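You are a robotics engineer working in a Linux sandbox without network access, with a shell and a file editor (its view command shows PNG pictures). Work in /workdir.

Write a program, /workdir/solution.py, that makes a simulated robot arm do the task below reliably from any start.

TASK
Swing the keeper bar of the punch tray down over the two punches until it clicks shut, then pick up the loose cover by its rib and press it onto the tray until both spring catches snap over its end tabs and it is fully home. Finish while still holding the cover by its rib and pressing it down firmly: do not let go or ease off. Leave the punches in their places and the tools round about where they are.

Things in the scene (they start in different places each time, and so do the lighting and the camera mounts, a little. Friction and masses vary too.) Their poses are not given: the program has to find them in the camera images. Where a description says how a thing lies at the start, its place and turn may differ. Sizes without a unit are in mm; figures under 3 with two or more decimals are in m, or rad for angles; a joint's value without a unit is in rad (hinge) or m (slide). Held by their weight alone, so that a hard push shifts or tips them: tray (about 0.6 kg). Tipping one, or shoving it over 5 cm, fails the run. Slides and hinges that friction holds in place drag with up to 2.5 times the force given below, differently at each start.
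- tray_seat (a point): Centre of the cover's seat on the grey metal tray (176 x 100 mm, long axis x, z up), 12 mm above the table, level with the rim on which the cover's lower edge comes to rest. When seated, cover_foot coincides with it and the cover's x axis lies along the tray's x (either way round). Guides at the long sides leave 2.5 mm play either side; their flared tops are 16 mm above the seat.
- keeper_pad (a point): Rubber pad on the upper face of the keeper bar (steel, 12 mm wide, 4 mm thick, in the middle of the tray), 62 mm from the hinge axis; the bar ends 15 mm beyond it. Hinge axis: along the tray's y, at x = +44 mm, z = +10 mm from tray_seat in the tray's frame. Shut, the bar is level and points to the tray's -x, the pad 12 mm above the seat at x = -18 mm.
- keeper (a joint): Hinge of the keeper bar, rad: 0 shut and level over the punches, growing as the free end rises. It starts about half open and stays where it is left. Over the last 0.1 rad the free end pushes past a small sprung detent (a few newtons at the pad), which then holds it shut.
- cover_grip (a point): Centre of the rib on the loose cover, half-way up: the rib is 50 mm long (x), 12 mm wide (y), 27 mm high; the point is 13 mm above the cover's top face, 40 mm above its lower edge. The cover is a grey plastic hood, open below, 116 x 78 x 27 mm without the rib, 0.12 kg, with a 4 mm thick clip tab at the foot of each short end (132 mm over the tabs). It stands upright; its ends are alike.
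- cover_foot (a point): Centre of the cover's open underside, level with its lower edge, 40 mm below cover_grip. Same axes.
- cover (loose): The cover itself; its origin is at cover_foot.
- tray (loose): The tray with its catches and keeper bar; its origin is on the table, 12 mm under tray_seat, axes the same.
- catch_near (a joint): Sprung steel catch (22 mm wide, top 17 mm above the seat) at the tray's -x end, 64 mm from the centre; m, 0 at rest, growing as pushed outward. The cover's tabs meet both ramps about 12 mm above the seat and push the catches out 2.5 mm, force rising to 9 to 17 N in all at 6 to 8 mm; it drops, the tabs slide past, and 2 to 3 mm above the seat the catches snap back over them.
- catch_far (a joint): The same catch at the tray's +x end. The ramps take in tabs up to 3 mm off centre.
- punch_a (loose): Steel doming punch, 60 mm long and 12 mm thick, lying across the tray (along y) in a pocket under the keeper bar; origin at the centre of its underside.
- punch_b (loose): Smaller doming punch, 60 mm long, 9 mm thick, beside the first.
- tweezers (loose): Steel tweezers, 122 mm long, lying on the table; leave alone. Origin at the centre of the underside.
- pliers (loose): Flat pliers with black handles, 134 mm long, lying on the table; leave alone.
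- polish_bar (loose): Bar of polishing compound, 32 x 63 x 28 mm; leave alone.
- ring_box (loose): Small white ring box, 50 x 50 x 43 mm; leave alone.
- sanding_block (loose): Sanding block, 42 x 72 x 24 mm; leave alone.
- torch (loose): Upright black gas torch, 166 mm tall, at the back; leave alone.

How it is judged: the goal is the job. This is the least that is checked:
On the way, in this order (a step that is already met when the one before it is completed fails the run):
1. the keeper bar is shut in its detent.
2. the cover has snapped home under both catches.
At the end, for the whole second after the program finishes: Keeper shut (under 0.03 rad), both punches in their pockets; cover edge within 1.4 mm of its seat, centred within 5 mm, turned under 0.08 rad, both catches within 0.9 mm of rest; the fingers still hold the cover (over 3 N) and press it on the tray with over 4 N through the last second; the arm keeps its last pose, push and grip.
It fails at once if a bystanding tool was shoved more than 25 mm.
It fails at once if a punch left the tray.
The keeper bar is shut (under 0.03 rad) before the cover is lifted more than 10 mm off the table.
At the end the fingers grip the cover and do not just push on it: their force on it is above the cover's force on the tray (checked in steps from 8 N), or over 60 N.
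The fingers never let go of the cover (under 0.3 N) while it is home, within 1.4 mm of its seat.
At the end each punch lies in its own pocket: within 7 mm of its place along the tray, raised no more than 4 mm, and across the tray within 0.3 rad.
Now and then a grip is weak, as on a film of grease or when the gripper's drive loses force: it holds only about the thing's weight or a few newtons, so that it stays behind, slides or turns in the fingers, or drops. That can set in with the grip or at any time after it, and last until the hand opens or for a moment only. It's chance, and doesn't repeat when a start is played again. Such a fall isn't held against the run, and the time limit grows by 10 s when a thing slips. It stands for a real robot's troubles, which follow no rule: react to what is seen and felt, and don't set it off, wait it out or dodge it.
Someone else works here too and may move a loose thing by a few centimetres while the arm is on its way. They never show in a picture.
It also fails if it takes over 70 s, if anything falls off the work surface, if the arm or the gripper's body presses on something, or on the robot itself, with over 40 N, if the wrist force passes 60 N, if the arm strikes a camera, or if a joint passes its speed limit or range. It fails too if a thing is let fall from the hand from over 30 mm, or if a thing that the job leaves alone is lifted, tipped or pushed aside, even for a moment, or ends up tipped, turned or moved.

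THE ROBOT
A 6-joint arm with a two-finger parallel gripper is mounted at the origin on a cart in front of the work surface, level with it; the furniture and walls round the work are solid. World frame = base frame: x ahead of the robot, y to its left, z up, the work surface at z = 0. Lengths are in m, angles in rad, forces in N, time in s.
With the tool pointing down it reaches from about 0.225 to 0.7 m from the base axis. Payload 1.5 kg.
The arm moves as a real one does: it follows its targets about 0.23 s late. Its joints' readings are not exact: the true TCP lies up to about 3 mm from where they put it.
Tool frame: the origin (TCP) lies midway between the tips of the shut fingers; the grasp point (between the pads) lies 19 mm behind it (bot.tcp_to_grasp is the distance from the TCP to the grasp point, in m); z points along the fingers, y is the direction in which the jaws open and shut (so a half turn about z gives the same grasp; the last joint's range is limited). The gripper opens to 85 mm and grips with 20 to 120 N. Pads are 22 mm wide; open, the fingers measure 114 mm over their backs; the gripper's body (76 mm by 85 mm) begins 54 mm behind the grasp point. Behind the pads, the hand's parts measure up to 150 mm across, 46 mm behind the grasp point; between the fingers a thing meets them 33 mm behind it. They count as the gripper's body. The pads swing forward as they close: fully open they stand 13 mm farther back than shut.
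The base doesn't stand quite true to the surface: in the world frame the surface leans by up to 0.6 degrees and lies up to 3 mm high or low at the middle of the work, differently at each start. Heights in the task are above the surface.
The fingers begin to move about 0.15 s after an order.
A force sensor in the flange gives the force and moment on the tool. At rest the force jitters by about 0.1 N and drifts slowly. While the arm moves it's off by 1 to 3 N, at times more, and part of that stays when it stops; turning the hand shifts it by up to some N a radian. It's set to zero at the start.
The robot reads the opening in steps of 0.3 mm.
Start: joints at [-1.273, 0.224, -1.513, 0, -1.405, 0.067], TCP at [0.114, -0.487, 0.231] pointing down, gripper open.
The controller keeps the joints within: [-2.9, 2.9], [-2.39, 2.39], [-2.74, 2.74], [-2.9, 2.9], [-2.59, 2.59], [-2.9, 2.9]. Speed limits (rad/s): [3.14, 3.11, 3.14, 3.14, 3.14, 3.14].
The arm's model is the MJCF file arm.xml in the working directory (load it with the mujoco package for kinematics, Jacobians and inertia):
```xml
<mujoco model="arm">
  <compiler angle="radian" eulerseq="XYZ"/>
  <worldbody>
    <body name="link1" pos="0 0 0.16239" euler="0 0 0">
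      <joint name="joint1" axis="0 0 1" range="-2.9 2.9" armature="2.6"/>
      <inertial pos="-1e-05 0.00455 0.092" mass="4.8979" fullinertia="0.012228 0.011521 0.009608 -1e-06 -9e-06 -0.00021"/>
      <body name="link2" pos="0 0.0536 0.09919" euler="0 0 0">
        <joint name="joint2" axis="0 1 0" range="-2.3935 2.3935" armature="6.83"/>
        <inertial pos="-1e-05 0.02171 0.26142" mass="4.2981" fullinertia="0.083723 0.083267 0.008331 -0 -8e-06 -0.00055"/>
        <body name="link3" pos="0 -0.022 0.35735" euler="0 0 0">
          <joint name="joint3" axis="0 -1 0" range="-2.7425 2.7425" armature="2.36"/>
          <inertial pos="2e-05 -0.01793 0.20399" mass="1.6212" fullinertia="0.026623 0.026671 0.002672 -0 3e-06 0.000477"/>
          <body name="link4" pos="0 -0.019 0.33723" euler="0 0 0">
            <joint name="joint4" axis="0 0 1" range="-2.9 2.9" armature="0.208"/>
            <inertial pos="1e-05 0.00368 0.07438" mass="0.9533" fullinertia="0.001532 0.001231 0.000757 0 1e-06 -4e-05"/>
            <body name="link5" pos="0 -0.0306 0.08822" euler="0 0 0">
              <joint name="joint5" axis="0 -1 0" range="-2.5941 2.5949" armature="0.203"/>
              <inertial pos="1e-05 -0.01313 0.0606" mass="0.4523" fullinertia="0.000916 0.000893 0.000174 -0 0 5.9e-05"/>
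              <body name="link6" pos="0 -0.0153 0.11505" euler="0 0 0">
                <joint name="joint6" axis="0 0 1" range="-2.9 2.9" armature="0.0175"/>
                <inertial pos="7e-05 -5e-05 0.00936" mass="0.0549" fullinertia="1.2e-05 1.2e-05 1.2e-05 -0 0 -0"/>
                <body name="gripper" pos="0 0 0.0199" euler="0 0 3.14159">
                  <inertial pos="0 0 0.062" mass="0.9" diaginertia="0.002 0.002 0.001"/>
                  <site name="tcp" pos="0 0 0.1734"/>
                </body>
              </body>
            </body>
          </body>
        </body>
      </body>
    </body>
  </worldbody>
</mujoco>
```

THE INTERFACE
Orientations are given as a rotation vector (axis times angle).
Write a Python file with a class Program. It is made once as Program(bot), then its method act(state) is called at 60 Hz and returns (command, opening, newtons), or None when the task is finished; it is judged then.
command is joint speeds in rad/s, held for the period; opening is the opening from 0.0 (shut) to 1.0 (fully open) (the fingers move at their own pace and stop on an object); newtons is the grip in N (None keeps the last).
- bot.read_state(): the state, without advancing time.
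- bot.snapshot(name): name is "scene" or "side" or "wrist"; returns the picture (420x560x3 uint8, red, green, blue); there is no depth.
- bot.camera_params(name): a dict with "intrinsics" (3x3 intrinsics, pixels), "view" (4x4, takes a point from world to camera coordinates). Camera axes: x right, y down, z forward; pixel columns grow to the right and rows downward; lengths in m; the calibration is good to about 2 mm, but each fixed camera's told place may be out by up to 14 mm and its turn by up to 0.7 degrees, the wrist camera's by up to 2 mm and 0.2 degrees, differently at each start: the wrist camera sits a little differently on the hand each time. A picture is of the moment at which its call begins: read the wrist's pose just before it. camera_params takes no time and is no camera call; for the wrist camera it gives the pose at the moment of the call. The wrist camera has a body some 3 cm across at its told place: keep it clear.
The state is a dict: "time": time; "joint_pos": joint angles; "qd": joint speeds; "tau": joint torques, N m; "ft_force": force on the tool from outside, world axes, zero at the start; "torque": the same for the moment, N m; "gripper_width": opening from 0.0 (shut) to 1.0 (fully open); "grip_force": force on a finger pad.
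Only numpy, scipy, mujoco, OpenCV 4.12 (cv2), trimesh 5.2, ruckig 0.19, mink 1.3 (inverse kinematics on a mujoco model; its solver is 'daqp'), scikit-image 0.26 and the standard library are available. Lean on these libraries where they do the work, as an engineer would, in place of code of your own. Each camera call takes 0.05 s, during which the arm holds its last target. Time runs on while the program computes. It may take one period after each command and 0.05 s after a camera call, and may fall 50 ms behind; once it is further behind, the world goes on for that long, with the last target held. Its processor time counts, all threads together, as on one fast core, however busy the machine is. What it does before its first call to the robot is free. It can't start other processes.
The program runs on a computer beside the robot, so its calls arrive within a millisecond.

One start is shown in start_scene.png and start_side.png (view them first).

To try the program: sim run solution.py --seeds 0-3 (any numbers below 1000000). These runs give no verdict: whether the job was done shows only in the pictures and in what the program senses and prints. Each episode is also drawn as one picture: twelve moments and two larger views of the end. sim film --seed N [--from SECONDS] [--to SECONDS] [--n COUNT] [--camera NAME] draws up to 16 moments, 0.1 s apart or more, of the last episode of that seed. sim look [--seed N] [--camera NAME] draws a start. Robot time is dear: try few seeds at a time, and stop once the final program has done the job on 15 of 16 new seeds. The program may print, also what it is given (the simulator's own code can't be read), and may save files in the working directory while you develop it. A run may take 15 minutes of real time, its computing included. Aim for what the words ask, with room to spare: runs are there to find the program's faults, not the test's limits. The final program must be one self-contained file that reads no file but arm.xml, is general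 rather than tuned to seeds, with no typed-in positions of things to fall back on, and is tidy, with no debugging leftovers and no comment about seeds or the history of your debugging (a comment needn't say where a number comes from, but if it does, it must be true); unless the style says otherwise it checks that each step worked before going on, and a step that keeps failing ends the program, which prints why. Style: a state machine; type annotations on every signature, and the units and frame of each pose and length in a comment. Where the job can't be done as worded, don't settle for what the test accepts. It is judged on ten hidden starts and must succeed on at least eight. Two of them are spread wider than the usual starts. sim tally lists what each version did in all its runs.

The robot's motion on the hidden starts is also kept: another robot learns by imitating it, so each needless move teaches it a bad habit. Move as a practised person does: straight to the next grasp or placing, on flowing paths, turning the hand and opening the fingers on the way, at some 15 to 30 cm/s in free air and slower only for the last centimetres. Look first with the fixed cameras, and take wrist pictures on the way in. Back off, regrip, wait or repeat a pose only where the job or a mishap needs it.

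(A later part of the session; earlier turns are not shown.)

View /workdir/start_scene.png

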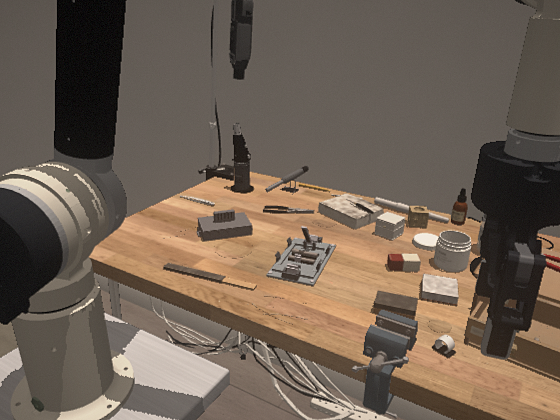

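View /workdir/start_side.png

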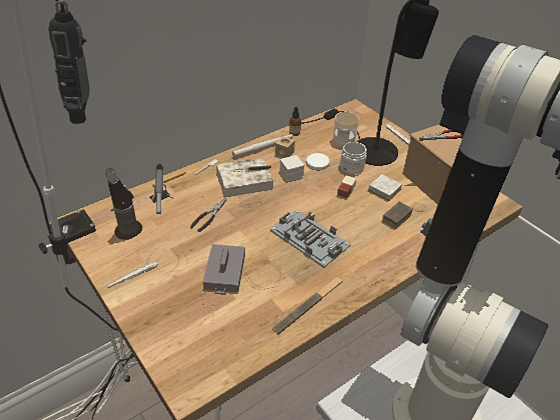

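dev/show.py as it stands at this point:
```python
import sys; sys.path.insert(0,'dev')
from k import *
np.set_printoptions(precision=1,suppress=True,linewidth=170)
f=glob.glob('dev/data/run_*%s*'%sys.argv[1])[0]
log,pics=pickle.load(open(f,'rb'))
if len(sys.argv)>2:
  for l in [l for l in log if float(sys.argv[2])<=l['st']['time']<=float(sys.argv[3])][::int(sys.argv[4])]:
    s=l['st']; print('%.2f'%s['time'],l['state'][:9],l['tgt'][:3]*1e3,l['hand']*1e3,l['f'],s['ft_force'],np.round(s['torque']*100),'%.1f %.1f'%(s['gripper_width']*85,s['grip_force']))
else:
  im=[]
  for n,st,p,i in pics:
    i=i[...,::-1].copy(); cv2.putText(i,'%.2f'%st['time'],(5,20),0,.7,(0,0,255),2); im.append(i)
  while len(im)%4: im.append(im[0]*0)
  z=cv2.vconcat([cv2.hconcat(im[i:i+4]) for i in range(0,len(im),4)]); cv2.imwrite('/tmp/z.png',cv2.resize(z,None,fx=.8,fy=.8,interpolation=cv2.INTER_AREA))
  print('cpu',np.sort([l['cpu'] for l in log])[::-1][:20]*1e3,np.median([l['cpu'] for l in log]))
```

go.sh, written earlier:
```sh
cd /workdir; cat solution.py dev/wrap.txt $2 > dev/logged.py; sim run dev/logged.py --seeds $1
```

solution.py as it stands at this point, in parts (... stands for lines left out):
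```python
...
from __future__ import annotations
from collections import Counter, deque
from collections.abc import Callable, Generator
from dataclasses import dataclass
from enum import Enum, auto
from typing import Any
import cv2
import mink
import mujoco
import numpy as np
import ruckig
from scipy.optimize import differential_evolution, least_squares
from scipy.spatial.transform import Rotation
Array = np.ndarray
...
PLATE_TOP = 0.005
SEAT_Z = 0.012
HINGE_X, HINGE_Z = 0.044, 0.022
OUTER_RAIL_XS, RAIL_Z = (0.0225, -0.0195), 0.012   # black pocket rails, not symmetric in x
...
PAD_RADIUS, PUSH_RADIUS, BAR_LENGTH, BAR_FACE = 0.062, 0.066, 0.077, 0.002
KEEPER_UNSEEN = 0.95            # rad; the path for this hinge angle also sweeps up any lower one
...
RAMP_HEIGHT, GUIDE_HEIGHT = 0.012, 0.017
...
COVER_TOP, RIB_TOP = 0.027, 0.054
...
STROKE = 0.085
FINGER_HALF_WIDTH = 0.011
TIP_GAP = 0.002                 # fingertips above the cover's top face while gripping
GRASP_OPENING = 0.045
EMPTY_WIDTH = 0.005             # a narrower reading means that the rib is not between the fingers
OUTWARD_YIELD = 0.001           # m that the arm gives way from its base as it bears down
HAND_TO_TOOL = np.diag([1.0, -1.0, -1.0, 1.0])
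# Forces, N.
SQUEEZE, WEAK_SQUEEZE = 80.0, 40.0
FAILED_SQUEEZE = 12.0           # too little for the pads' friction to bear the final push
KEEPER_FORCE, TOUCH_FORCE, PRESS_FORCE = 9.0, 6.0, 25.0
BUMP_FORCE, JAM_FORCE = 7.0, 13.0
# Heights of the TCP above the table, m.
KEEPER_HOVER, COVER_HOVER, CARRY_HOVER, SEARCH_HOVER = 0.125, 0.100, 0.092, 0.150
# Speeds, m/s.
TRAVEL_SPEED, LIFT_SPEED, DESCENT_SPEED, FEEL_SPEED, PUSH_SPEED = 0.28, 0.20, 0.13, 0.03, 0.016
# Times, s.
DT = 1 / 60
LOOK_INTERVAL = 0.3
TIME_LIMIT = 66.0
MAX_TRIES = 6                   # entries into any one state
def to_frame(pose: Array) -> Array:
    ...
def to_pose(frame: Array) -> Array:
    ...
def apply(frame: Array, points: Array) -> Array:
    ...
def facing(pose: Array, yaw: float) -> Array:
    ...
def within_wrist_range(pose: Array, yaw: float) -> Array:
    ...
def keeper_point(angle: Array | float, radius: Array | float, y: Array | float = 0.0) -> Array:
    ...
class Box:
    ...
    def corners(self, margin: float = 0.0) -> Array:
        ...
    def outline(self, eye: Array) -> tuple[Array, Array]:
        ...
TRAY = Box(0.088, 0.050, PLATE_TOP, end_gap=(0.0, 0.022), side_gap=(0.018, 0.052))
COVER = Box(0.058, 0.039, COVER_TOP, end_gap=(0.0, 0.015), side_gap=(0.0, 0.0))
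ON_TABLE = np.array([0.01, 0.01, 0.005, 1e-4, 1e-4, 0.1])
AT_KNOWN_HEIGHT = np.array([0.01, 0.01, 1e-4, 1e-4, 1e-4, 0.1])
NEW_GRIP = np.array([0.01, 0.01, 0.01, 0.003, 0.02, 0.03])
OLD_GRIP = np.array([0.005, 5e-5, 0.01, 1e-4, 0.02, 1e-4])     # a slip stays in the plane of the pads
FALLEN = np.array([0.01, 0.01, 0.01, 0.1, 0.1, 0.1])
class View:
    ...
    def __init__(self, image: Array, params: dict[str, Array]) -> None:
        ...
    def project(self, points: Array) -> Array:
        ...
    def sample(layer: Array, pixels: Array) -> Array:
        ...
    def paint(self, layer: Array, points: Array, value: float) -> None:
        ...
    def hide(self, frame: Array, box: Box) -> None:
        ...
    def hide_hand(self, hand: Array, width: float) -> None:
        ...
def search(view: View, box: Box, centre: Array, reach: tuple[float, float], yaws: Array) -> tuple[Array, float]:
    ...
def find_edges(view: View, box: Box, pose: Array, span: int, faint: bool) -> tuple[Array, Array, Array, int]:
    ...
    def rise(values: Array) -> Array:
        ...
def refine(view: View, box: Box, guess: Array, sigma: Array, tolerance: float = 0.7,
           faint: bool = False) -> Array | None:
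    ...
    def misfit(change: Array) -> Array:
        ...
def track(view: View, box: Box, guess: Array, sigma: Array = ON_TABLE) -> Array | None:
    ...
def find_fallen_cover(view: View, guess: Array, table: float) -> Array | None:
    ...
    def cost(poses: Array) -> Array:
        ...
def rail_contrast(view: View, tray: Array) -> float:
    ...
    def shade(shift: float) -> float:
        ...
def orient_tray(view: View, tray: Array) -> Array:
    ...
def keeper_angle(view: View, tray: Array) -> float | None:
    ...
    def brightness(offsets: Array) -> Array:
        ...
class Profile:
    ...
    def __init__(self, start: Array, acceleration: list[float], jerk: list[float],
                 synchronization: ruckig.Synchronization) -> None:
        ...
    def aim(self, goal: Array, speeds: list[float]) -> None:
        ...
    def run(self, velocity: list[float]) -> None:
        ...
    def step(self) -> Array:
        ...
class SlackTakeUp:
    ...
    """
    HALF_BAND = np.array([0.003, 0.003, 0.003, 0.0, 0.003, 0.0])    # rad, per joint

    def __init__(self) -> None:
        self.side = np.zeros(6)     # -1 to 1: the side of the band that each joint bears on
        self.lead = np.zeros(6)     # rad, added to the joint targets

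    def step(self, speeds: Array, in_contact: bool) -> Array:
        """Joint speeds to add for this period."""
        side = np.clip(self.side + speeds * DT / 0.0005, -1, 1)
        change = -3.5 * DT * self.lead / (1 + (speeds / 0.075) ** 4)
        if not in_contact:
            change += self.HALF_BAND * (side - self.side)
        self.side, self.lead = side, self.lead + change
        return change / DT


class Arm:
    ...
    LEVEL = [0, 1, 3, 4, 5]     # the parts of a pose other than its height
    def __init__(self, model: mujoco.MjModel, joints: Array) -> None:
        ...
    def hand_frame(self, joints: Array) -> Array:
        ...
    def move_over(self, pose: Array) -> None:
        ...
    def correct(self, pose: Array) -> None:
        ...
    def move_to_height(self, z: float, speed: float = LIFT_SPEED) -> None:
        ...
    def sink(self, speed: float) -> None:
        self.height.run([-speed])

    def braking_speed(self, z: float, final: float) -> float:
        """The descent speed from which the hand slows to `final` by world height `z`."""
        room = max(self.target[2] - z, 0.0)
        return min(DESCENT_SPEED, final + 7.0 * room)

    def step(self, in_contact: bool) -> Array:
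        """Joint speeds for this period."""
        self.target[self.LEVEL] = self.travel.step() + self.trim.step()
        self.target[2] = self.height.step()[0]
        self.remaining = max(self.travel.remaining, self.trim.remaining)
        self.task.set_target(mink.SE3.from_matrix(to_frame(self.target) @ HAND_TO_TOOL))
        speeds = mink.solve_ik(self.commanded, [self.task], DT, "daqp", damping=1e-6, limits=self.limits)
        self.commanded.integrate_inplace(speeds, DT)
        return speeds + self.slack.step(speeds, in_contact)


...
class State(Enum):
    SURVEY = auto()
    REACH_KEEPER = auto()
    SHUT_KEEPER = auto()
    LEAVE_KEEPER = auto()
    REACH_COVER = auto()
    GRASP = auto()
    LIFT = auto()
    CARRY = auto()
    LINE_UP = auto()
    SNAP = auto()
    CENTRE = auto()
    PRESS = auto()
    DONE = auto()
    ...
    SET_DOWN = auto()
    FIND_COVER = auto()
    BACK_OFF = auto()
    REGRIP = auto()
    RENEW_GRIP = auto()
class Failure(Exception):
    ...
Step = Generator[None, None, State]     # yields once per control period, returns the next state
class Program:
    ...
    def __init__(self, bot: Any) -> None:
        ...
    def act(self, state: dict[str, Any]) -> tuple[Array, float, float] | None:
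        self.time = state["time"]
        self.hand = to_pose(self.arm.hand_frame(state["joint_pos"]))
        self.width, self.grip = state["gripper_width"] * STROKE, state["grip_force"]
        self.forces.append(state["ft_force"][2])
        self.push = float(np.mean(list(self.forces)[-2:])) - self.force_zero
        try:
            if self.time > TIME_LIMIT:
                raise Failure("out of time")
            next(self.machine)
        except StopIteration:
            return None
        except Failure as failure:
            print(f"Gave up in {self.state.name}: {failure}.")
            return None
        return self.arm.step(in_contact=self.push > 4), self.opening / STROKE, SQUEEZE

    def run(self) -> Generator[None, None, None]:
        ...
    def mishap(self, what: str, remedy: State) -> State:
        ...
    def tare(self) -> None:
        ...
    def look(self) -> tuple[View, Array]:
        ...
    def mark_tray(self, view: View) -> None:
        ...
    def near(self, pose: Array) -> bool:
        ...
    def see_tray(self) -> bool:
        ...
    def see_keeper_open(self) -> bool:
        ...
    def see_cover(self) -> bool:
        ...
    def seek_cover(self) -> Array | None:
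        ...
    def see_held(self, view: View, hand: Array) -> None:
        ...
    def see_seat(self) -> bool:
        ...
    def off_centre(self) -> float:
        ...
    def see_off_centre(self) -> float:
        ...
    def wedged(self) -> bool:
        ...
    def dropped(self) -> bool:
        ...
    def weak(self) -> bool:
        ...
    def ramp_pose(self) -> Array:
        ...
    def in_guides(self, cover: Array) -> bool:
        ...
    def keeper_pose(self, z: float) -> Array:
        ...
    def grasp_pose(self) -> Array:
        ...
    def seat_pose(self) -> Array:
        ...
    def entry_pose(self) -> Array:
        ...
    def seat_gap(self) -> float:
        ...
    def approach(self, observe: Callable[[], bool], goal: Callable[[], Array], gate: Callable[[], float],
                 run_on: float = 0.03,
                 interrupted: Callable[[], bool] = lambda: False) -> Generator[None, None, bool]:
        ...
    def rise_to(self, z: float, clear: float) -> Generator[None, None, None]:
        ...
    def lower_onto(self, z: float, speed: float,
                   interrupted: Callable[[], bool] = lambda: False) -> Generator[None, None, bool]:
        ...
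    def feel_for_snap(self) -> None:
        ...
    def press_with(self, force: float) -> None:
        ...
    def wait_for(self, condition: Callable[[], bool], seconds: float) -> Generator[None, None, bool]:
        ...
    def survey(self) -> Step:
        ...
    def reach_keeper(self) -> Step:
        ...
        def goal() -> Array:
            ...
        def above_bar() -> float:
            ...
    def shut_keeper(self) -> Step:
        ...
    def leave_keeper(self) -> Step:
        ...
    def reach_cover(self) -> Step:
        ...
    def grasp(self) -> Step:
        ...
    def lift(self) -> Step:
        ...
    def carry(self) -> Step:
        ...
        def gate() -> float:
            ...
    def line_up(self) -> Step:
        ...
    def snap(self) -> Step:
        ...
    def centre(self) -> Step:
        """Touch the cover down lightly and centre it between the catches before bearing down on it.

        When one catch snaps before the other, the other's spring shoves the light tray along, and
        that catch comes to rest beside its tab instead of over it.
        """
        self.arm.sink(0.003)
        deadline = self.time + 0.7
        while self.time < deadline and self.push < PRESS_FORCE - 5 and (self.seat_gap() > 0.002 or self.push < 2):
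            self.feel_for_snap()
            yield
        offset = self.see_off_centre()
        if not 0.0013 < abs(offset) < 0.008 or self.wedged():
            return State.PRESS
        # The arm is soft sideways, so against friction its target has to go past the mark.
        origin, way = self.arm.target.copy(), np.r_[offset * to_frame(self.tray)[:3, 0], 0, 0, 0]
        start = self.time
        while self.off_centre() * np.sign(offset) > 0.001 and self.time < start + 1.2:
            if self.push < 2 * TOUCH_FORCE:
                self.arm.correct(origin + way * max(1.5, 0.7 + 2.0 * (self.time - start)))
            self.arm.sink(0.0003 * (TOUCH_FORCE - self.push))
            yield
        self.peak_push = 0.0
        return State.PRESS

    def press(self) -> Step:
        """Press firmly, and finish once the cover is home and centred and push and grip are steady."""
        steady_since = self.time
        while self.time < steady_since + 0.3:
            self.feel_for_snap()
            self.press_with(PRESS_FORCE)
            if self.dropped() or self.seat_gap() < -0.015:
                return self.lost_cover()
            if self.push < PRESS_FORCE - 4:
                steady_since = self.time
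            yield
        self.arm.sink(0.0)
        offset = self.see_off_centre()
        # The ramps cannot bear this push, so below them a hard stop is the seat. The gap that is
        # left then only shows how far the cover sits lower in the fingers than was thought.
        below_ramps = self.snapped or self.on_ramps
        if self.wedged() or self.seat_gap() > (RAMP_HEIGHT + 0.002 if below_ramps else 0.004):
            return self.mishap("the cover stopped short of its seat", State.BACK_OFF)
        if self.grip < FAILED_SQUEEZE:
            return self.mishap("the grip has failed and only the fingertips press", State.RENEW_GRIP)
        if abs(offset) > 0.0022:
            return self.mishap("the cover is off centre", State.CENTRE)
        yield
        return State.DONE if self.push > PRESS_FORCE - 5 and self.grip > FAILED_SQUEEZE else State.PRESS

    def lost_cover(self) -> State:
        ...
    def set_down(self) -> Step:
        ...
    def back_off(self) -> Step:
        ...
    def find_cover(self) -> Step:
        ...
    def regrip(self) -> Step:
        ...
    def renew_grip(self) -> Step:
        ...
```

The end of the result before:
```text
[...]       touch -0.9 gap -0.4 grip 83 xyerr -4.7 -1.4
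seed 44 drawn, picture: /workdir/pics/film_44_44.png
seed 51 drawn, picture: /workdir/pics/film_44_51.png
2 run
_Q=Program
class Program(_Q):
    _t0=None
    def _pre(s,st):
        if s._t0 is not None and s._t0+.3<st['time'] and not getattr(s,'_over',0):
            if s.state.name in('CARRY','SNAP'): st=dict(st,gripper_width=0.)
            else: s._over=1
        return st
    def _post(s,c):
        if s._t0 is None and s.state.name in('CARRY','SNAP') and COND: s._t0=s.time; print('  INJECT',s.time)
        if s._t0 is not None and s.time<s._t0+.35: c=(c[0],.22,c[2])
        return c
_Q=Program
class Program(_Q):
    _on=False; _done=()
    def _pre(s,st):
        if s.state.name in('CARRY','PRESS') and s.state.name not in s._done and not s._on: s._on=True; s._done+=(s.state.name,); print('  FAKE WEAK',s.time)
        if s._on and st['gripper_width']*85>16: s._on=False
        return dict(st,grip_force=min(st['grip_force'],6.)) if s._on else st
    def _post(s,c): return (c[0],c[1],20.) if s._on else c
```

```bash
cd /workdir && python dev/show.py 01691658 7.8 12.3 5; python dev/show.py 01648448 8.8 14.5 5
```

```text
7.80 CARRY [565.4 -84.2  72. ] [562.5 -53.3  93.3  -0.9  -7.   -2.6] [-0.9] [ 1.6  0.8 -1.2] [-9.  0.  4.] 10.6 79.3
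7.93 LINE_UP [566.7 -85.7  63.1] [564.1 -71.4  85.1  -0.6  -3.4 -84.2] [-0.9] [ 0.5  0.1 -1.8] [-10.  -0.   4.] 10.6 79.3
8.02 LINE_UP [566.7 -85.7  59.8] [ 565.5  -77.8   77.7   -0.5   -3.5 -115.6] [-0.1] [-0.1  0.1 -0.8] [-8. -1.  1.] 10.6 79.3
8.10 LINE_UP [566.7 -85.7  59.7] [ 566.2  -81.4   69.9   -0.5   -2.2 -134.4] [-0.3] [ 0.2  0.2 -1.2] [-6.  1.  2.] 10.6 79.3
8.23 SNAP [566.6 -85.7  59.2] [ 566.9  -84.1   62.5   -0.6   -1.  -148.3] [-0.8] [ 0.2  0.7 -1.6] [-6.  2.  3.] 10.6 79.3
8.32 SNAP [566.3 -85.7  56.3] [ 567.2  -84.8   61.    -0.5   -1.5 -151.8] [0.2] [ 0.2  0.5 -0.6] [-5.  1.  2.] 10.6 79.3
8.40 SNAP [566.3 -85.7  54.4] [ 567.8  -85.2   60.2   -0.4   -3.1 -153.6] [0.5] [ 0.1  0.3 -0.3] [-4. -1.  2.] 10.6 79.3
8.48 SNAP [566.3 -85.7  53.1] [ 568.6  -85.6   59.2   -0.3   -5.1 -154.6] [-0.4] [ 0.1  0.2 -1.3] [-4. -0.  3.] 10.6 79.2
8.57 SNAP [566.3 -85.7  51.7] [ 568.6  -85.8   57.5   -0.3   -5.3 -155.2] [0.5] [ 0.9  1.  -0.2] [-4.  0.  2.] 10.6 79.2
8.65 SNAP [566.3 -85.7  50.4] [ 567.7  -85.8   55.3   -0.4   -3.4 -155.6] [0.5] [ 0.1  0.6 -0.6] [-3.  1.  2.] 10.6 79.3
8.73 SNAP [566.3 -85.7  49.1] [ 567.1  -85.8   53.5   -0.5   -1.8 -155.7] [1.5] [-0.9  0.9  0.9] [ 1. 23.  2.] 10.6 79.4
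8.82 SNAP [566.3 -85.7  47.7] [ 566.7  -85.9   52.2   -0.6   -1.  -155.8] [5.1] [-0.9  0.3  4.6] [ 2. 29.  2.] 10.6 79.7
8.90 SNAP [566.3 -85.7  46.4] [ 567.2  -85.9   51.4   -0.5   -2.3 -155.8] [7.] [-1.2  0.4  6.4] [ 4. 32.  1.] 10.6 80.0
8.98 SNAP [566.3 -85.7  45.1] [ 567.4  -86.    50.4   -0.4   -3.  -155.8] [8.7] [-1.9  0.8  8.1] [ 2. 37.  0.] 10.6 80.3
9.07 SNAP [566.3 -85.7  43.8] [ 567.6  -86.    49.5   -0.4   -3.5 -155.8] [11.6] [-2.   1.4 10.7] [ 2. 44.  2.] 10.6 80.7
9.15 SNAP [566.3 -85.7  42.5] [ 567.6  -86.    48.3   -0.4   -3.4 -155.9] [7.5] [-0.9  1.3  6.3] [ 4. 54.  3.] 10.6 80.5
9.23 CENTRE [566.3 -85.7  41.8] [ 567.2  -85.9   46.1   -0.4   -2.4 -155.8] [3.4] [-0.3  0.4  2.8] [ 2. 24.  2.] 10.6 80.0
9.32 CENTRE [566.3 -85.7  41.5] [ 566.9  -85.9   44.2   -0.5   -1.8 -155.9] [0.4] [ 0.4  0.6 -1.6] [-1. 10.  2.] 10.6 79.4
9.40 CENTRE [566.3 -85.7  41.3] [ 566.7  -85.9   42.5   -0.5   -1.2 -156.1] [-1.7] [ 0.8  0.5 -0.9] [-4. -2.  2.] 10.6 79.2
9.48 CENTRE [566.3 -85.7  41. ] [ 566.5  -85.9   42.1   -0.6   -0.6 -156.2] [-0.] [ 0.3  0.3 -0.6] [-4.  0.  2.] 10.6 79.2
9.57 CENTRE [566.3 -85.7  40.8] [ 566.5  -85.9   42.1   -0.6   -0.6 -156.1] [0.3] [ 0.1  0.2 -0.6] [-3. -0.  3.] 10.6 79.3
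9.65 CENTRE [566.3 -85.7  40.5] [ 566.9  -85.9   42.    -0.5   -1.8 -156.1] [0.] [ 0.   0.7 -0.7] [-4. -2.  2.] 10.6 79.3
9.73 CENTRE [566.3 -85.7  40.3] [ 566.9  -85.9   41.7   -0.5   -1.8 -156.2] [0.] [-0.1  0.7 -0.7] [-3. -1.  2.] 10.6 79.3
9.82 CENTRE [566.3 -85.7  40. ] [ 567.   -85.9   41.6   -0.5   -2.  -156.1] [1.8] [-0.3  0.2  1. ] [-5. -2.  1.] 10.6 79.4
9.95 CENTRE [566.1 -85.5  39.9] [ 567.2  -86.    41.4   -0.5   -2.4 -156.1] [3.8] [-0.5  0.6  3.4] [-9. -3.  2.] 10.6 79.8
10.03 CENTRE [564.5 -85.1  39.8] [ 567.2  -85.9   41.4   -0.5   -2.5 -156.1] [5.2] [-0.8  0.8  4.4] [-8.  4. -0.] 10.6 80.0
10.12 CENTRE [562.8 -85.1  39.9] [ 567.2  -86.    41.4   -0.5   -2.8 -156.1] [16.4] [-1.3  1.5 16.6] [ 7. 10.  1.] 10.6 81.5
10.20 CENTRE [562.4 -85.1  40.4] [ 567.2  -86.    41.4   -0.5   -3.6 -156. ] [26.3] [-0.4  1.7 25. ] [15.  3. -0.] 10.6 82.9
10.28 CENTRE [562.4 -85.1  40.8] [ 567.3  -86.    41.4   -0.3   -6.3 -156. ] [22.2] [ 4.   1.4 20.7] [  3. -60.   1.] 10.6 82.5
10.37 CENTRE [562.4 -85.1  41.2] [ 566.9  -86.    41.4   -0.3   -7.5 -156.1] [20.] [ 5.1  0.5 19.2] [-14. -69.   1.] 10.6 82.3
10.45 CENTRE [562.4 -85.1  41.5] [ 566.4  -85.9   41.4   -0.3   -7.  -156. ] [19.] [ 4.7  0.1 18.2] [-14. -68.   2.] 10.6 82.2
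10.53 CENTRE [562.4 -85.1  41.8] [ 566.   -85.9   41.4   -0.3   -6.7 -156.1] [18.2] [ 4.6  0.4 17.3] [-13. -66.   1.] 10.6 82.2
10.62 CENTRE [562.4 -85.1  42.1] [ 565.9  -85.9   41.4   -0.3   -6.5 -156. ] [17.6] [ 4.4  0.1 16.5] [-13. -62.   3.] 10.6 82.1
10.70 CENTRE [562.4 -85.1  42.4] [ 565.8  -85.8   41.4   -0.3   -6.4 -156. ] [16.5] [ 4.   0.4 15.6] [-14. -60.   2.] 10.6 82.0
10.78 CENTRE [562.4 -85.1  42.6] [ 565.7  -85.8   41.4   -0.3   -6.4 -156. ] [15.6] [ 4.3  0.3 14.5] [-14. -55.   2.] 10.6 81.8
10.87 CENTRE [562.4 -85.1  42.9] [ 565.7  -85.8   41.4   -0.3   -6.3 -156.1] [14.6] [ 3.7  0.4 13.7] [-15. -52.   3.] 10.6 81.7
10.95 CENTRE [562.4 -85.1  43.1] [ 565.6  -85.8   41.4   -0.3   -6.2 -156.1] [13.8] [ 3.6  0.2 13.1] [-14. -48.   1.] 10.6 81.6
11.03 CENTRE [562.4 -85.1  43.2] [ 565.5  -85.8   41.4   -0.3   -6.2 -156.1] [12.8] [ 3.4  0.4 11.9] [-13. -46.   3.] 10.6 81.5
11.12 PRESS [562.4 -85.1  43. ] [ 565.5  -85.8   41.4   -0.3   -6.1 -156.1] [12.3] [ 3.5  0.4 11.4] [-14. -42.   1.] 10.6 81.4
11.20 PRESS [562.4 -85.1  42.5] [ 565.5  -85.8   41.4   -0.3   -6.2 -156.1] [11.9] [ 3.5  0.3 10.9] [-13. -42.   2.] 10.6 81.3
11.28 PRESS [562.4 -85.1  42. ] [ 565.5  -85.8   41.4   -0.3   -6.1 -156.1] [11.9] [ 3.5  0.4 11. ] [-13. -43.   2.] 10.6 81.3
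11.37 PRESS [562.4 -85.1  41.5] [ 565.5  -85.8   41.4   -0.3   -6.1 -156.1] [12.1] [ 3.6  0.  11.3] [-12. -43.   2.] 10.6 81.3
11.45 PRESS [562.4 -85.1  41. ] [ 565.5  -85.8   41.4   -0.3   -6.2 -156.1] [12.1] [ 3.5  0.4 11.3] [-13. -45.   2.] 10.6 81.3
11.53 PRESS [562.4 -85.1  40.5] [ 565.5  -85.8   41.4   -0.3   -6.1 -156.1] [12.1] [ 3.4  0.2 11.4] [-12. -43.   4.] 10.6 81.3
11.62 PRESS [562.4 -85.1  40.1] [ 565.4  -85.8   41.4   -0.3   -6.1 -156.1] [15.1] [ 4.4  0.3 14.8] [-10. -58.   3.] 10.6 81.4
11.70 PRESS [562.4 -85.1  39.7] [ 565.4  -85.8   41.4   -0.3   -6.1 -156.1] [16.] [ 4.1  0.5 15.2] [-10. -58.   2.] 10.6 81.4
11.78 PRESS [562.4 -85.1  39.4] [ 565.4  -85.8   41.4   -0.3   -6.1 -156.1] [15.8] [ 4.1  0.6 15. ] [-10. -58.   2.] 10.6 81.4
11.87 PRESS [562.4 -85.1  39.1] [ 565.4  -85.8   41.4   -0.3   -6.1 -156.1] [16.] [ 4.   0.3 14.9] [-11. -58.   2.] 10.6 81.4
11.95 PRESS [562.4 -85.1  38.8] [ 565.4  -85.8   41.4   -0.3   -6.2 -156.1] [17.4] [ 2.4  0.5 16.7] [ -5. -24.   1.] 10.6 81.6
12.03 PRESS [562.4 -85.1  38.6] [ 565.4  -85.8   41.3   -0.3   -6.3 -156. ] [22.5] [ 2.1  1.  21.8] [ -0. -15.   1.] 10.6 82.3
12.12 PRESS [562.4 -85.1  38.5] [ 565.4  -85.8   41.4   -0.3   -6.3 -156. ] [22.3] [ 2.   0.9 21.5] [  0. -16.   1.] 10.6 82.3
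12.20 PRESS [562.4 -85.1  38.4] [ 565.4  -85.8   41.3   -0.3   -6.4 -156.1] [23.6] [ 0.1  1.  22.6] [ 5. 17.  1.] 10.6 82.5
12.28 PRESS [562.4 -85.1  38.4] [ 565.4  -85.8   41.3   -0.3   -6.3 -156.1] [23.8] [ 0.4  1.4 22.9] [ 4. 18.  1.] 10.6 82.5
8.80 CARRY [472.2 173.2  72.9] [478.1 166.3  89.9  -0.2   0.8   6.5] [-1.7] [-4.3 -0.4 -1.4] [ 3.  4. 10.] 10.3 79.0
8.93 LINE_UP [472.2 173.2  62.5] [475.7 170.   83.7   1.8  -3.7 -18.6] [0.8] [-3.1 -1.  -0.5] [ 3. -2. 10.] 10.3 79.0
9.07 SNAP [472.2 173.4  56.5] [473.  171.3  70.4   0.    0.2 -26.5] [0.3] [-4.  -0.8 -1.5] [ 1.  1. 11.] 10.6 79.0
9.15 SNAP [472.2 173.5  54.2] [471.7 171.7  62.8  -1.4   3.2 -28.4] [0.8] [-4.1 -0.9 -0.6] [ 1.  2. 11.] 10.6 79.1
9.23 SNAP [472.2 173.5  52.1] [471.3 172.2  57.8  -1.8   4.1 -29.3] [1.6] [-4.6 -1.9 -0.2] [ 2.  0. 11.] 10.6 79.1
9.32 SNAP [472.2 173.5  50.7] [471.5 172.6  54.8  -1.5   3.2 -29.7] [0.4] [-4.  -0.4 -1. ] [ 1.  0. 11.] 10.6 79.1
9.40 SNAP [472.2 173.5  49.4] [471.7 173.   52.7  -0.9   2.2 -29.8] [0.1] [-3.5 -0.7 -1.3] [ 2.  0. 10.] 10.6 79.1
9.48 SNAP [472.2 173.5  48.1] [471.9 173.2  51.2  -0.5   1.3 -29.8] [-0.1] [-3.  -0.6 -1.7] [-1. -6. 11.] 10.6 79.1
9.57 SNAP [472.2 173.5  46.7] [472.5 173.5  50.2   0.2  -0.3 -29.9] [1.5] [-2.5 -0.4  0.1] [ -1. -20.  11.] 10.6 79.2
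9.65 SNAP [472.2 173.5  45.4] [472.7 173.6  49.3   0.5  -0.9 -29.9] [6.5] [-3.9 -0.7  5. ] [-1.  3. 11.] 10.6 79.7
9.73 SNAP [472.2 173.5  44.1] [472.9 173.7  48.5   0.7  -1.4 -29.9] [7.5] [-4.9 -0.9  6.2] [-2. 10. 11.] 10.6 79.9
9.82 SNAP [472.2 173.5  42.7] [473.  173.7  47.4   0.9  -1.8 -29.9] [9.6] [-5.  -0.8  8.4] [-4. 11. 11.] 10.6 80.2
9.90 SNAP [472.2 173.5  41.4] [473.2 173.8  46.4   1.1  -2.1 -29.9] [9.3] [-5.  -0.5  7.6] [ 2. 33. 13.] 10.6 80.4
9.98 SNAP [472.2 173.5  40.1] [473.1 173.8  45.    1.   -1.9 -29.9] [6.3] [-3.8 -0.8  4.8] [-1. 20. 11.] 10.6 80.1
10.07 CENTRE [472.2 173.5  38.7] [473.  173.7  43.2   1.   -1.9 -29.9] [3.6] [-3.6 -0.7  2.1] [ 5. -7. 10.] 10.6 79.8
10.15 CENTRE [472.2 173.5  38.2] [472.8 173.6  41.5   0.7  -1.4 -30. ] [0.7] [-1.6 -0.8 -1.5] [  3. -20.  10.] 10.6 79.3
10.23 CENTRE [472.2 173.5  38. ] [472.2 173.4  39.7   0.    0.1 -30.1] [-0.2] [-3.8 -0.4 -1.5] [ 1. -1. 11.] 10.6 79.0
10.37 CENTRE [472.1 173.5  37.8] [472.  173.4  39.1  -0.4   0.9 -30. ] [5.9] [-6.8 -1.4  4.7] [-32.  27.   4.] 10.6 79.9
10.45 CENTRE [470.8 173.6  37.8] [472.3 173.6  39.    0.2  -0.3 -29.8] [6.8] [-6.4 -1.   5. ] [-30.  20.   7.] 10.6 80.0
10.53 CENTRE [468.3 173.6  37.9] [472.5 173.8  38.9   0.3  -1.1 -29.3] [7.2] [-6.3 -1.   5.8] [-27.  17.   9.] 10.6 80.0
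10.62 CENTRE [466.9 173.6  38. ] [472.4 173.8  38.6  -0.4  -2.1 -29. ] [20.5] [-6.6 -1.5 22.5] [-32.   2.   5.] 10.6 82.6
10.70 CENTRE [466.8 173.6  38.5] [472.4 173.8  38.6  -1.4  -3.8 -28.3] [25.8] [-3.9 -2.8 23.9] [-52. -40.   1.] 10.6 82.9
10.78 CENTRE [466.8 173.6  38.9] [472.3 173.8  38.6  -0.8  -6.7 -28.1] [21.1] [ 0.9 -1.6 19.3] [ -44. -100.    4.] 10.6 82.1
10.87 CENTRE [466.8 173.6  39.3] [471.6 173.9  38.6  -0.6  -7.  -27.8] [18.6] [ 0.3 -0.5 16.9] [-17. -96.  11.] 10.6 81.8
10.95 CENTRE [466.8 173.6  39.6] [471.  174.   38.6  -0.7  -6.6 -27.6] [17.2] [ 0.2 -0.2 15.3] [ -8. -92.   9.] 10.6 81.6
11.03 CENTRE [466.8 173.6  39.8] [470.6 174.   38.6  -0.8  -6.4 -27.5] [15.5] [-0.2 -0.2 13.5] [ -7. -86.   9.] 10.6 81.3
11.12 CENTRE [466.8 173.6  40. ] [470.4 173.9  38.6  -0.9  -6.2 -27.5] [13.7] [-0.6 -0.  12. ] [ -5. -81.  10.] 10.6 81.1
11.20 CENTRE [466.8 173.6  40.2] [470.2 173.9  38.6  -1.   -6.1 -27.4] [12.2] [-0.7 -0.1 10.5] [ -3. -77.  10.] 10.6 80.9
11.28 CENTRE [466.7 173.7  40.4] [470.1 173.9  38.6  -1.   -6.  -27.4] [11.4] [-1.2 -0.2  9.7] [ -4. -71.  10.] 10.6 80.7
11.37 CENTRE [465.4 173.8  40.5] [470.  173.9  38.6  -1.   -6.  -27.4] [10.3] [-1.7 -0.3  8.8] [ -5. -68.  11.] 10.6 80.6
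11.45 CENTRE [463.  173.8  40.6] [469.8 173.9  38.6  -1.   -5.8 -27.4] [10.] [-1.4 -0.   8.4] [ -6. -68.  10.] 10.6 80.5
11.53 PRESS [461.4 173.8  40.4] [468.7 173.9  38.6  -1.4  -5.1 -27.5] [9.1] [-1.4 -0.5  7.4] [ -3. -70.  11.] 10.6 80.4
11.62 PRESS [461.2 173.8  39.7] [466.8 173.7  38.6  -2.   -3.8 -27.5] [7.8] [-1.5 -0.7  5.8] [  1. -74.   9.] 10.6 80.4
11.70 PRESS [461.2 173.8  39.1] [465.  173.6  38.6  -2.5  -2.7 -27.3] [9.] [-1.4 -0.5  7.5] [  3. -82.   9.] 10.6 80.4
11.78 PRESS [461.2 173.8  38.5] [464.3 173.6  38.6  -2.6  -2.7 -27.3] [11.3] [-0.1 -2.   9.9] [ -31. -102.   10.] 10.6 80.6
11.87 PRESS [461.2 173.8  38.1] [464.3 173.6  38.6  -2.2  -3.6 -27.6] [14.4] [-0.3 -2.1 13.2] [-38. -94.  12.] 10.6 81.2
11.95 PRESS [461.2 173.8  37.8] [464.3 173.6  38.6  -2.1  -4.  -27.7] [18.9] [-1.6 -2.6 17.7] [-45. -72.  12.] 10.6 81.8
12.03 PRESS [461.2 173.8  37.6] [464.3 173.6  38.6  -2.   -4.1 -27.8] [22.5] [-2.7 -2.8 21.3] [-51. -49.  13.] 10.6 82.3
12.12 PRESS [461.2 173.8  37.6] [464.3 173.6  38.5  -2.   -4.2 -27.8] [25.3] [-3.4 -2.8 24. ] [-55. -35.  12.] 10.6 82.7
12.20 PRESS [461.2 173.8  37.6] [464.3 173.6  38.5  -2.   -4.2 -27.8] [27.] [-4.1 -3.1 25.6] [-58. -25.  13.] 10.6 82.9
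12.28 CENTRE [461.2 173.8  37.6] [464.3 173.6  38.5  -2.   -4.2 -27.8] [27.8] [-4.1 -3.5 26.2] [-60. -19.  13.] 10.6 83.0
12.47 CENTRE [461.2 173.8  38.1] [464.3 173.6  38.5  -2.   -4.2 -27.8] [28.2] [-4.7 -3.3 26.5] [-60. -14.  13.] 10.6 83.1
12.55 CENTRE [461.2 173.8  38.6] [464.3 173.6  38.5  -1.9  -4.2 -27.8] [28.1] [-4.9 -3.6 26.6] [-60. -14.  13.] 10.6 83.1
12.63 CENTRE [461.2 173.8  39.2] [464.3 173.6  38.5  -2.   -4.2 -27.8] [28.1] [-4.7 -3.4 26.5] [-61. -14.  13.] 10.6 83.1
12.72 CENTRE [461.2 173.8  39.7] [464.3 173.6  38.6  -1.9  -4.4 -27.8] [19.1] [-2.6 -3.1 17.1] [-54. -51.  15.] 10.6 82.0
12.80 CENTRE [461.2 173.8  40. ] [464.3 173.6  38.6  -1.8  -4.4 -27.9] [16.5] [-1.8 -3.1 14.4] [-53. -63.  15.] 10.6 81.6
12.88 CENTRE [461.2 173.8  40.2] [464.2 173.6  38.6  -1.8  -4.5 -27.9] [12.8] [ 0.5 -1.2 10.9] [ -25. -103.   10.] 10.6 80.9
12.97 CENTRE [461.6 173.6  40.3] [464.1 173.6  38.6  -1.7  -4.4 -27.9] [10.7] [ 0.1 -0.2  9.1] [  -5. -100.   11.] 10.6 80.6
13.05 CENTRE [464.  173.5  40.4] [464.1 173.5  38.6  -1.7  -4.4 -27.9] [9.3] [-0.1  0.2  7.3] [  2. -94.  10.] 10.6 80.4
13.13 CENTRE [467.9 173.5  40.5] [464.1 173.5  38.6  -1.7  -4.4 -27.9] [9.4] [-0.  -0.1  7.7] [  2. -94.  10.] 10.6 80.4
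13.22 CENTRE [471.4 173.5  40.6] [464.1 173.6  38.6  -1.7  -4.3 -27.9] [8.7] [-1.  -0.4  6.3] [ -4. -83.  10.] 10.6 80.4
13.30 CENTRE [473.3 173.4  40.6] [464.8 173.9  38.7  -1.9  -3.8 -26.8] [6.3] [-5.3 -1.3  4.7] [-15.  -2.   6.] 10.6 80.0
13.38 CENTRE [474.3 173.4  40.6] [467.  174.8  38.9  -2.3  -2.9 -24. ] [3.6] [-4.8 -0.9  1.5] [-2. -2. 10.] 10.6 79.5
13.47 PRESS [474.8 173.4  40.1] [469.8 174.7  39.2  -2.7  -2.1 -23.8] [0.4] [-4.1 -0.6 -0.6] [ 3. -1. 11.] 10.6 79.2
13.55 PRESS [474.8 173.4  39.2] [472.  174.4  39.5  -2.   -1.7 -25.4] [0.2] [-4.5 -1.  -1.5] [ 0.  1. 12.] 10.6 79.1
13.63 PRESS [474.8 173.4  38.3] [473.3 174.2  39.4  -0.6  -1.5 -27.3] [0.2] [-4.4 -0.4 -1.4] [ 6. 26. 11.] 10.6 79.1
13.72 PRESS [474.8 173.4  37.4] [473.7 173.8  39.   -0.6  -1.  -28.1] [5.3] [-6.3  0.3  4.4] [14. 21. 13.] 10.6 79.8
13.80 PRESS [474.8 173.4  36.8] [474.  173.6  38.8  -0.5  -0.8 -28.4] [9.] [-7.2  0.8  8. ] [15. 18. 14.] 10.6 80.4
13.88 PRESS [474.8 173.4  36.2] [474.2 173.5  38.7  -0.7  -0.6 -28.6] [13.8] [-8.5  0.2 12.8] [ 0. 23. 11.] 10.6 81.1
13.97 PRESS [474.8 173.4  35.9] [474.5 173.5  38.6  -0.6  -0.7 -28.7] [17.9] [-9.2 -0.1 16.4] [-20.  38.  11.] 10.6 81.6
14.05 PRESS [474.8 173.4  35.7] [474.8 173.6  38.6  -0.6  -0.9 -28.8] [20.2] [-9.9 -1.2 19. ] [-29.  47.  11.] 10.6 82.0
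14.13 PRESS [474.8 173.4  35.6] [475.  173.6  38.6  -0.5  -1.  -28.9] [21.8] [-9.9 -1.3 20.4] [-35.  52.  12.] 10.6 82.3
14.22 PRESS [474.8 173.4  35.5] [475.2 173.6  38.6  -0.5  -1.1 -28.9] [22.9] [-10.3  -1.7  21.4] [-37.  56.  11.] 10.6 82.4
14.30 PRESS [474.8 173.4  35.4] [475.3 173.7  38.6  -0.5  -1.2 -29. ] [23.6] [-10.6  -1.6  22.2] [-42.  57.  12.] 10.6 82.5
14.38 CENTRE [474.8 173.4  35.4] [475.4 173.7  38.6  -0.4  -1.3 -29. ] [24.1] [-10.4  -1.9  22.4] [-44.  60.  11.] 10.6 82.5
```

```bash
cd /workdir && cat > dev/e21.py <<'E'
exec(open('dev/ed.py').read())
block("        # The arm is soft sideways, so","    def press(self)",'''        # The catches leave the cover some play upward, in which it slides without friction.
        self.arm.move_to_height(self.hand[2], FEEL_SPEED)
        self.arm.correct(self.entry_pose())
        yield from self.wait_for(lambda: self.arm.remaining == 0 and abs(self.off_centre()) < 0.001, 1.0)
        self.peak_push = 0.0
        return State.PRESS

''')
rep('''        return self.arm.step(in_contact=self.push > 4), self.opening''','''        bearing = self.push > 4 and self.state is not State.CENTRE
        return self.arm.step(bearing), self.opening''')
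rep('''    def step(self, speeds: Array, in_contact: bool) -> Array:
        """Joint speeds to add for this period."""''','''    def step(self, speeds: Array, bearing: bool) -> Array:
        """Joint speeds to add for this period; no slack is taken up while the hand is `bearing` down."""''')
rep("if not in_contact:","if not bearing:")
rep("def step(self, in_contact: bool)","def step(self, bearing: bool)")
rep("self.slack.step(speeds, in_contact)","self.slack.step(speeds, bearing)")
rep("KEEPER_FORCE, TOUCH_FORCE, PRESS_FORCE = 9.0, 6.0, 25.0","KEEPER_FORCE, PRESS_FORCE = 9.0, 25.0")
save()
E
python dev/e21.py && sh dev/go.sh 51,44,47 | grep -v "survey\| keeper True\| cover True\| seat "
```

```text
seed 51: ran (17.63 s)
  peaks (forces smoothed over 0.04 s; joint_speed as a share of its limit): {'wrist_N': 24.28, 'joint_speed': 0.2}
  printed:
    6.6 s: the grip does not hold the cover; going to SET_DOWN.
    8.8 s: the grip does not hold the cover; going to SET_DOWN.
      11.18 held -0.4 -0.7 -30.1 0.2 -4.7 -0.6
      14.25 off -1.7 F 3
      16.22 off -1.4 F 25
    Done after 16.3 s: the cover is home, pressed with 25 N.
      FINAL cover in tray 1.5 0.2 11.1 0.6 -8.8 -0.4 snapped True peak 25.3 07622340.pkl
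    SURVEY 0.0, REACH_KEEPER 0.1, SHUT_KEEPER 2.9, LEAVE_KEEPER 3.9, REACH_COVER 4.5, GRASP 5.9, LIFT 6.3, SET_DOWN 6.6, REACH_COVER 6.9, GRASP 8.1, LIFT 8.5, SET_DOWN 8.8, REACH_COVER 9.1, GRASP 10.3, LIFT 10.8, CARRY 11.2, LINE_UP 12.2, SNAP 12.6, CENTRE 13.6, PRESS 15.2, DONE 16.3
      touch 0.7 gap -0.9 grip 83 xyerr 1.4 -0.0
seed 44: ran (13.62 s)
  peaks (forces smoothed over 0.04 s; joint_speed as a share of its limit): {'wrist_N': 23.28, 'joint_speed': 0.54}
  printed:
      7.53 held -0.7 -0.0 -27.5 1.3 4.4 -0.7
      10.28 off -3.6 F 3
      12.20 off -0.9 F 24
    Done after 12.3 s: the cover is home, pressed with 24 N.
      FINAL cover in tray 1.1 0.3 11.6 3.4 -3.0 -2.0 snapped True peak 23.6 91382701.pkl
    SURVEY 0.0, REACH_KEEPER 0.1, SHUT_KEEPER 3.6, LEAVE_KEEPER 4.6, REACH_COVER 5.3, GRASP 6.7, LIFT 7.1, CARRY 7.6, LINE_UP 8.9, SNAP 9.0, CENTRE 10.1, PRESS 10.8, DONE 12.3
      touch -0.9 gap -0.4 grip 83 xyerr 0.9 0.2
seed 47: ran (14.07 s)
  peaks (forces smoothed over 0.04 s; joint_speed as a share of its limit): {'wrist_N': 28.39, 'joint_speed': 0.35}
  printed:
      7.87 held -0.3 -1.0 -30.6 -0.6 -1.8 0.4
      11.02 off 3.1 F 2
      12.65 off 1.4 F 27
    Done after 12.7 s: the cover is home, pressed with 29 N.
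      FINAL cover in tray -1.4 0.5 12.2 -0.6 -3.6 2.2 snapped True peak 24.8 14919820.pkl
    SURVEY 0.0, REACH_KEEPER 0.1, SHUT_KEEPER 3.6, LEAVE_KEEPER 4.4, REACH_COVER 5.1, GRASP 7.0, LIFT 7.4, CARRY 7.9, LINE_UP 9.5, SNAP 9.8, CENTRE 10.8, PRESS 12.0, DONE 12.7
      touch 2.1 gap 0.2 grip 83 xyerr -1.5 0.1
seed 44 drawn, picture: /workdir/pics/film_47_44.png
seed 47 drawn, picture: /workdir/pics/film_47_47.png
seed 51 drawn, picture: /workdir/pics/film_47_51.png
3 run
```

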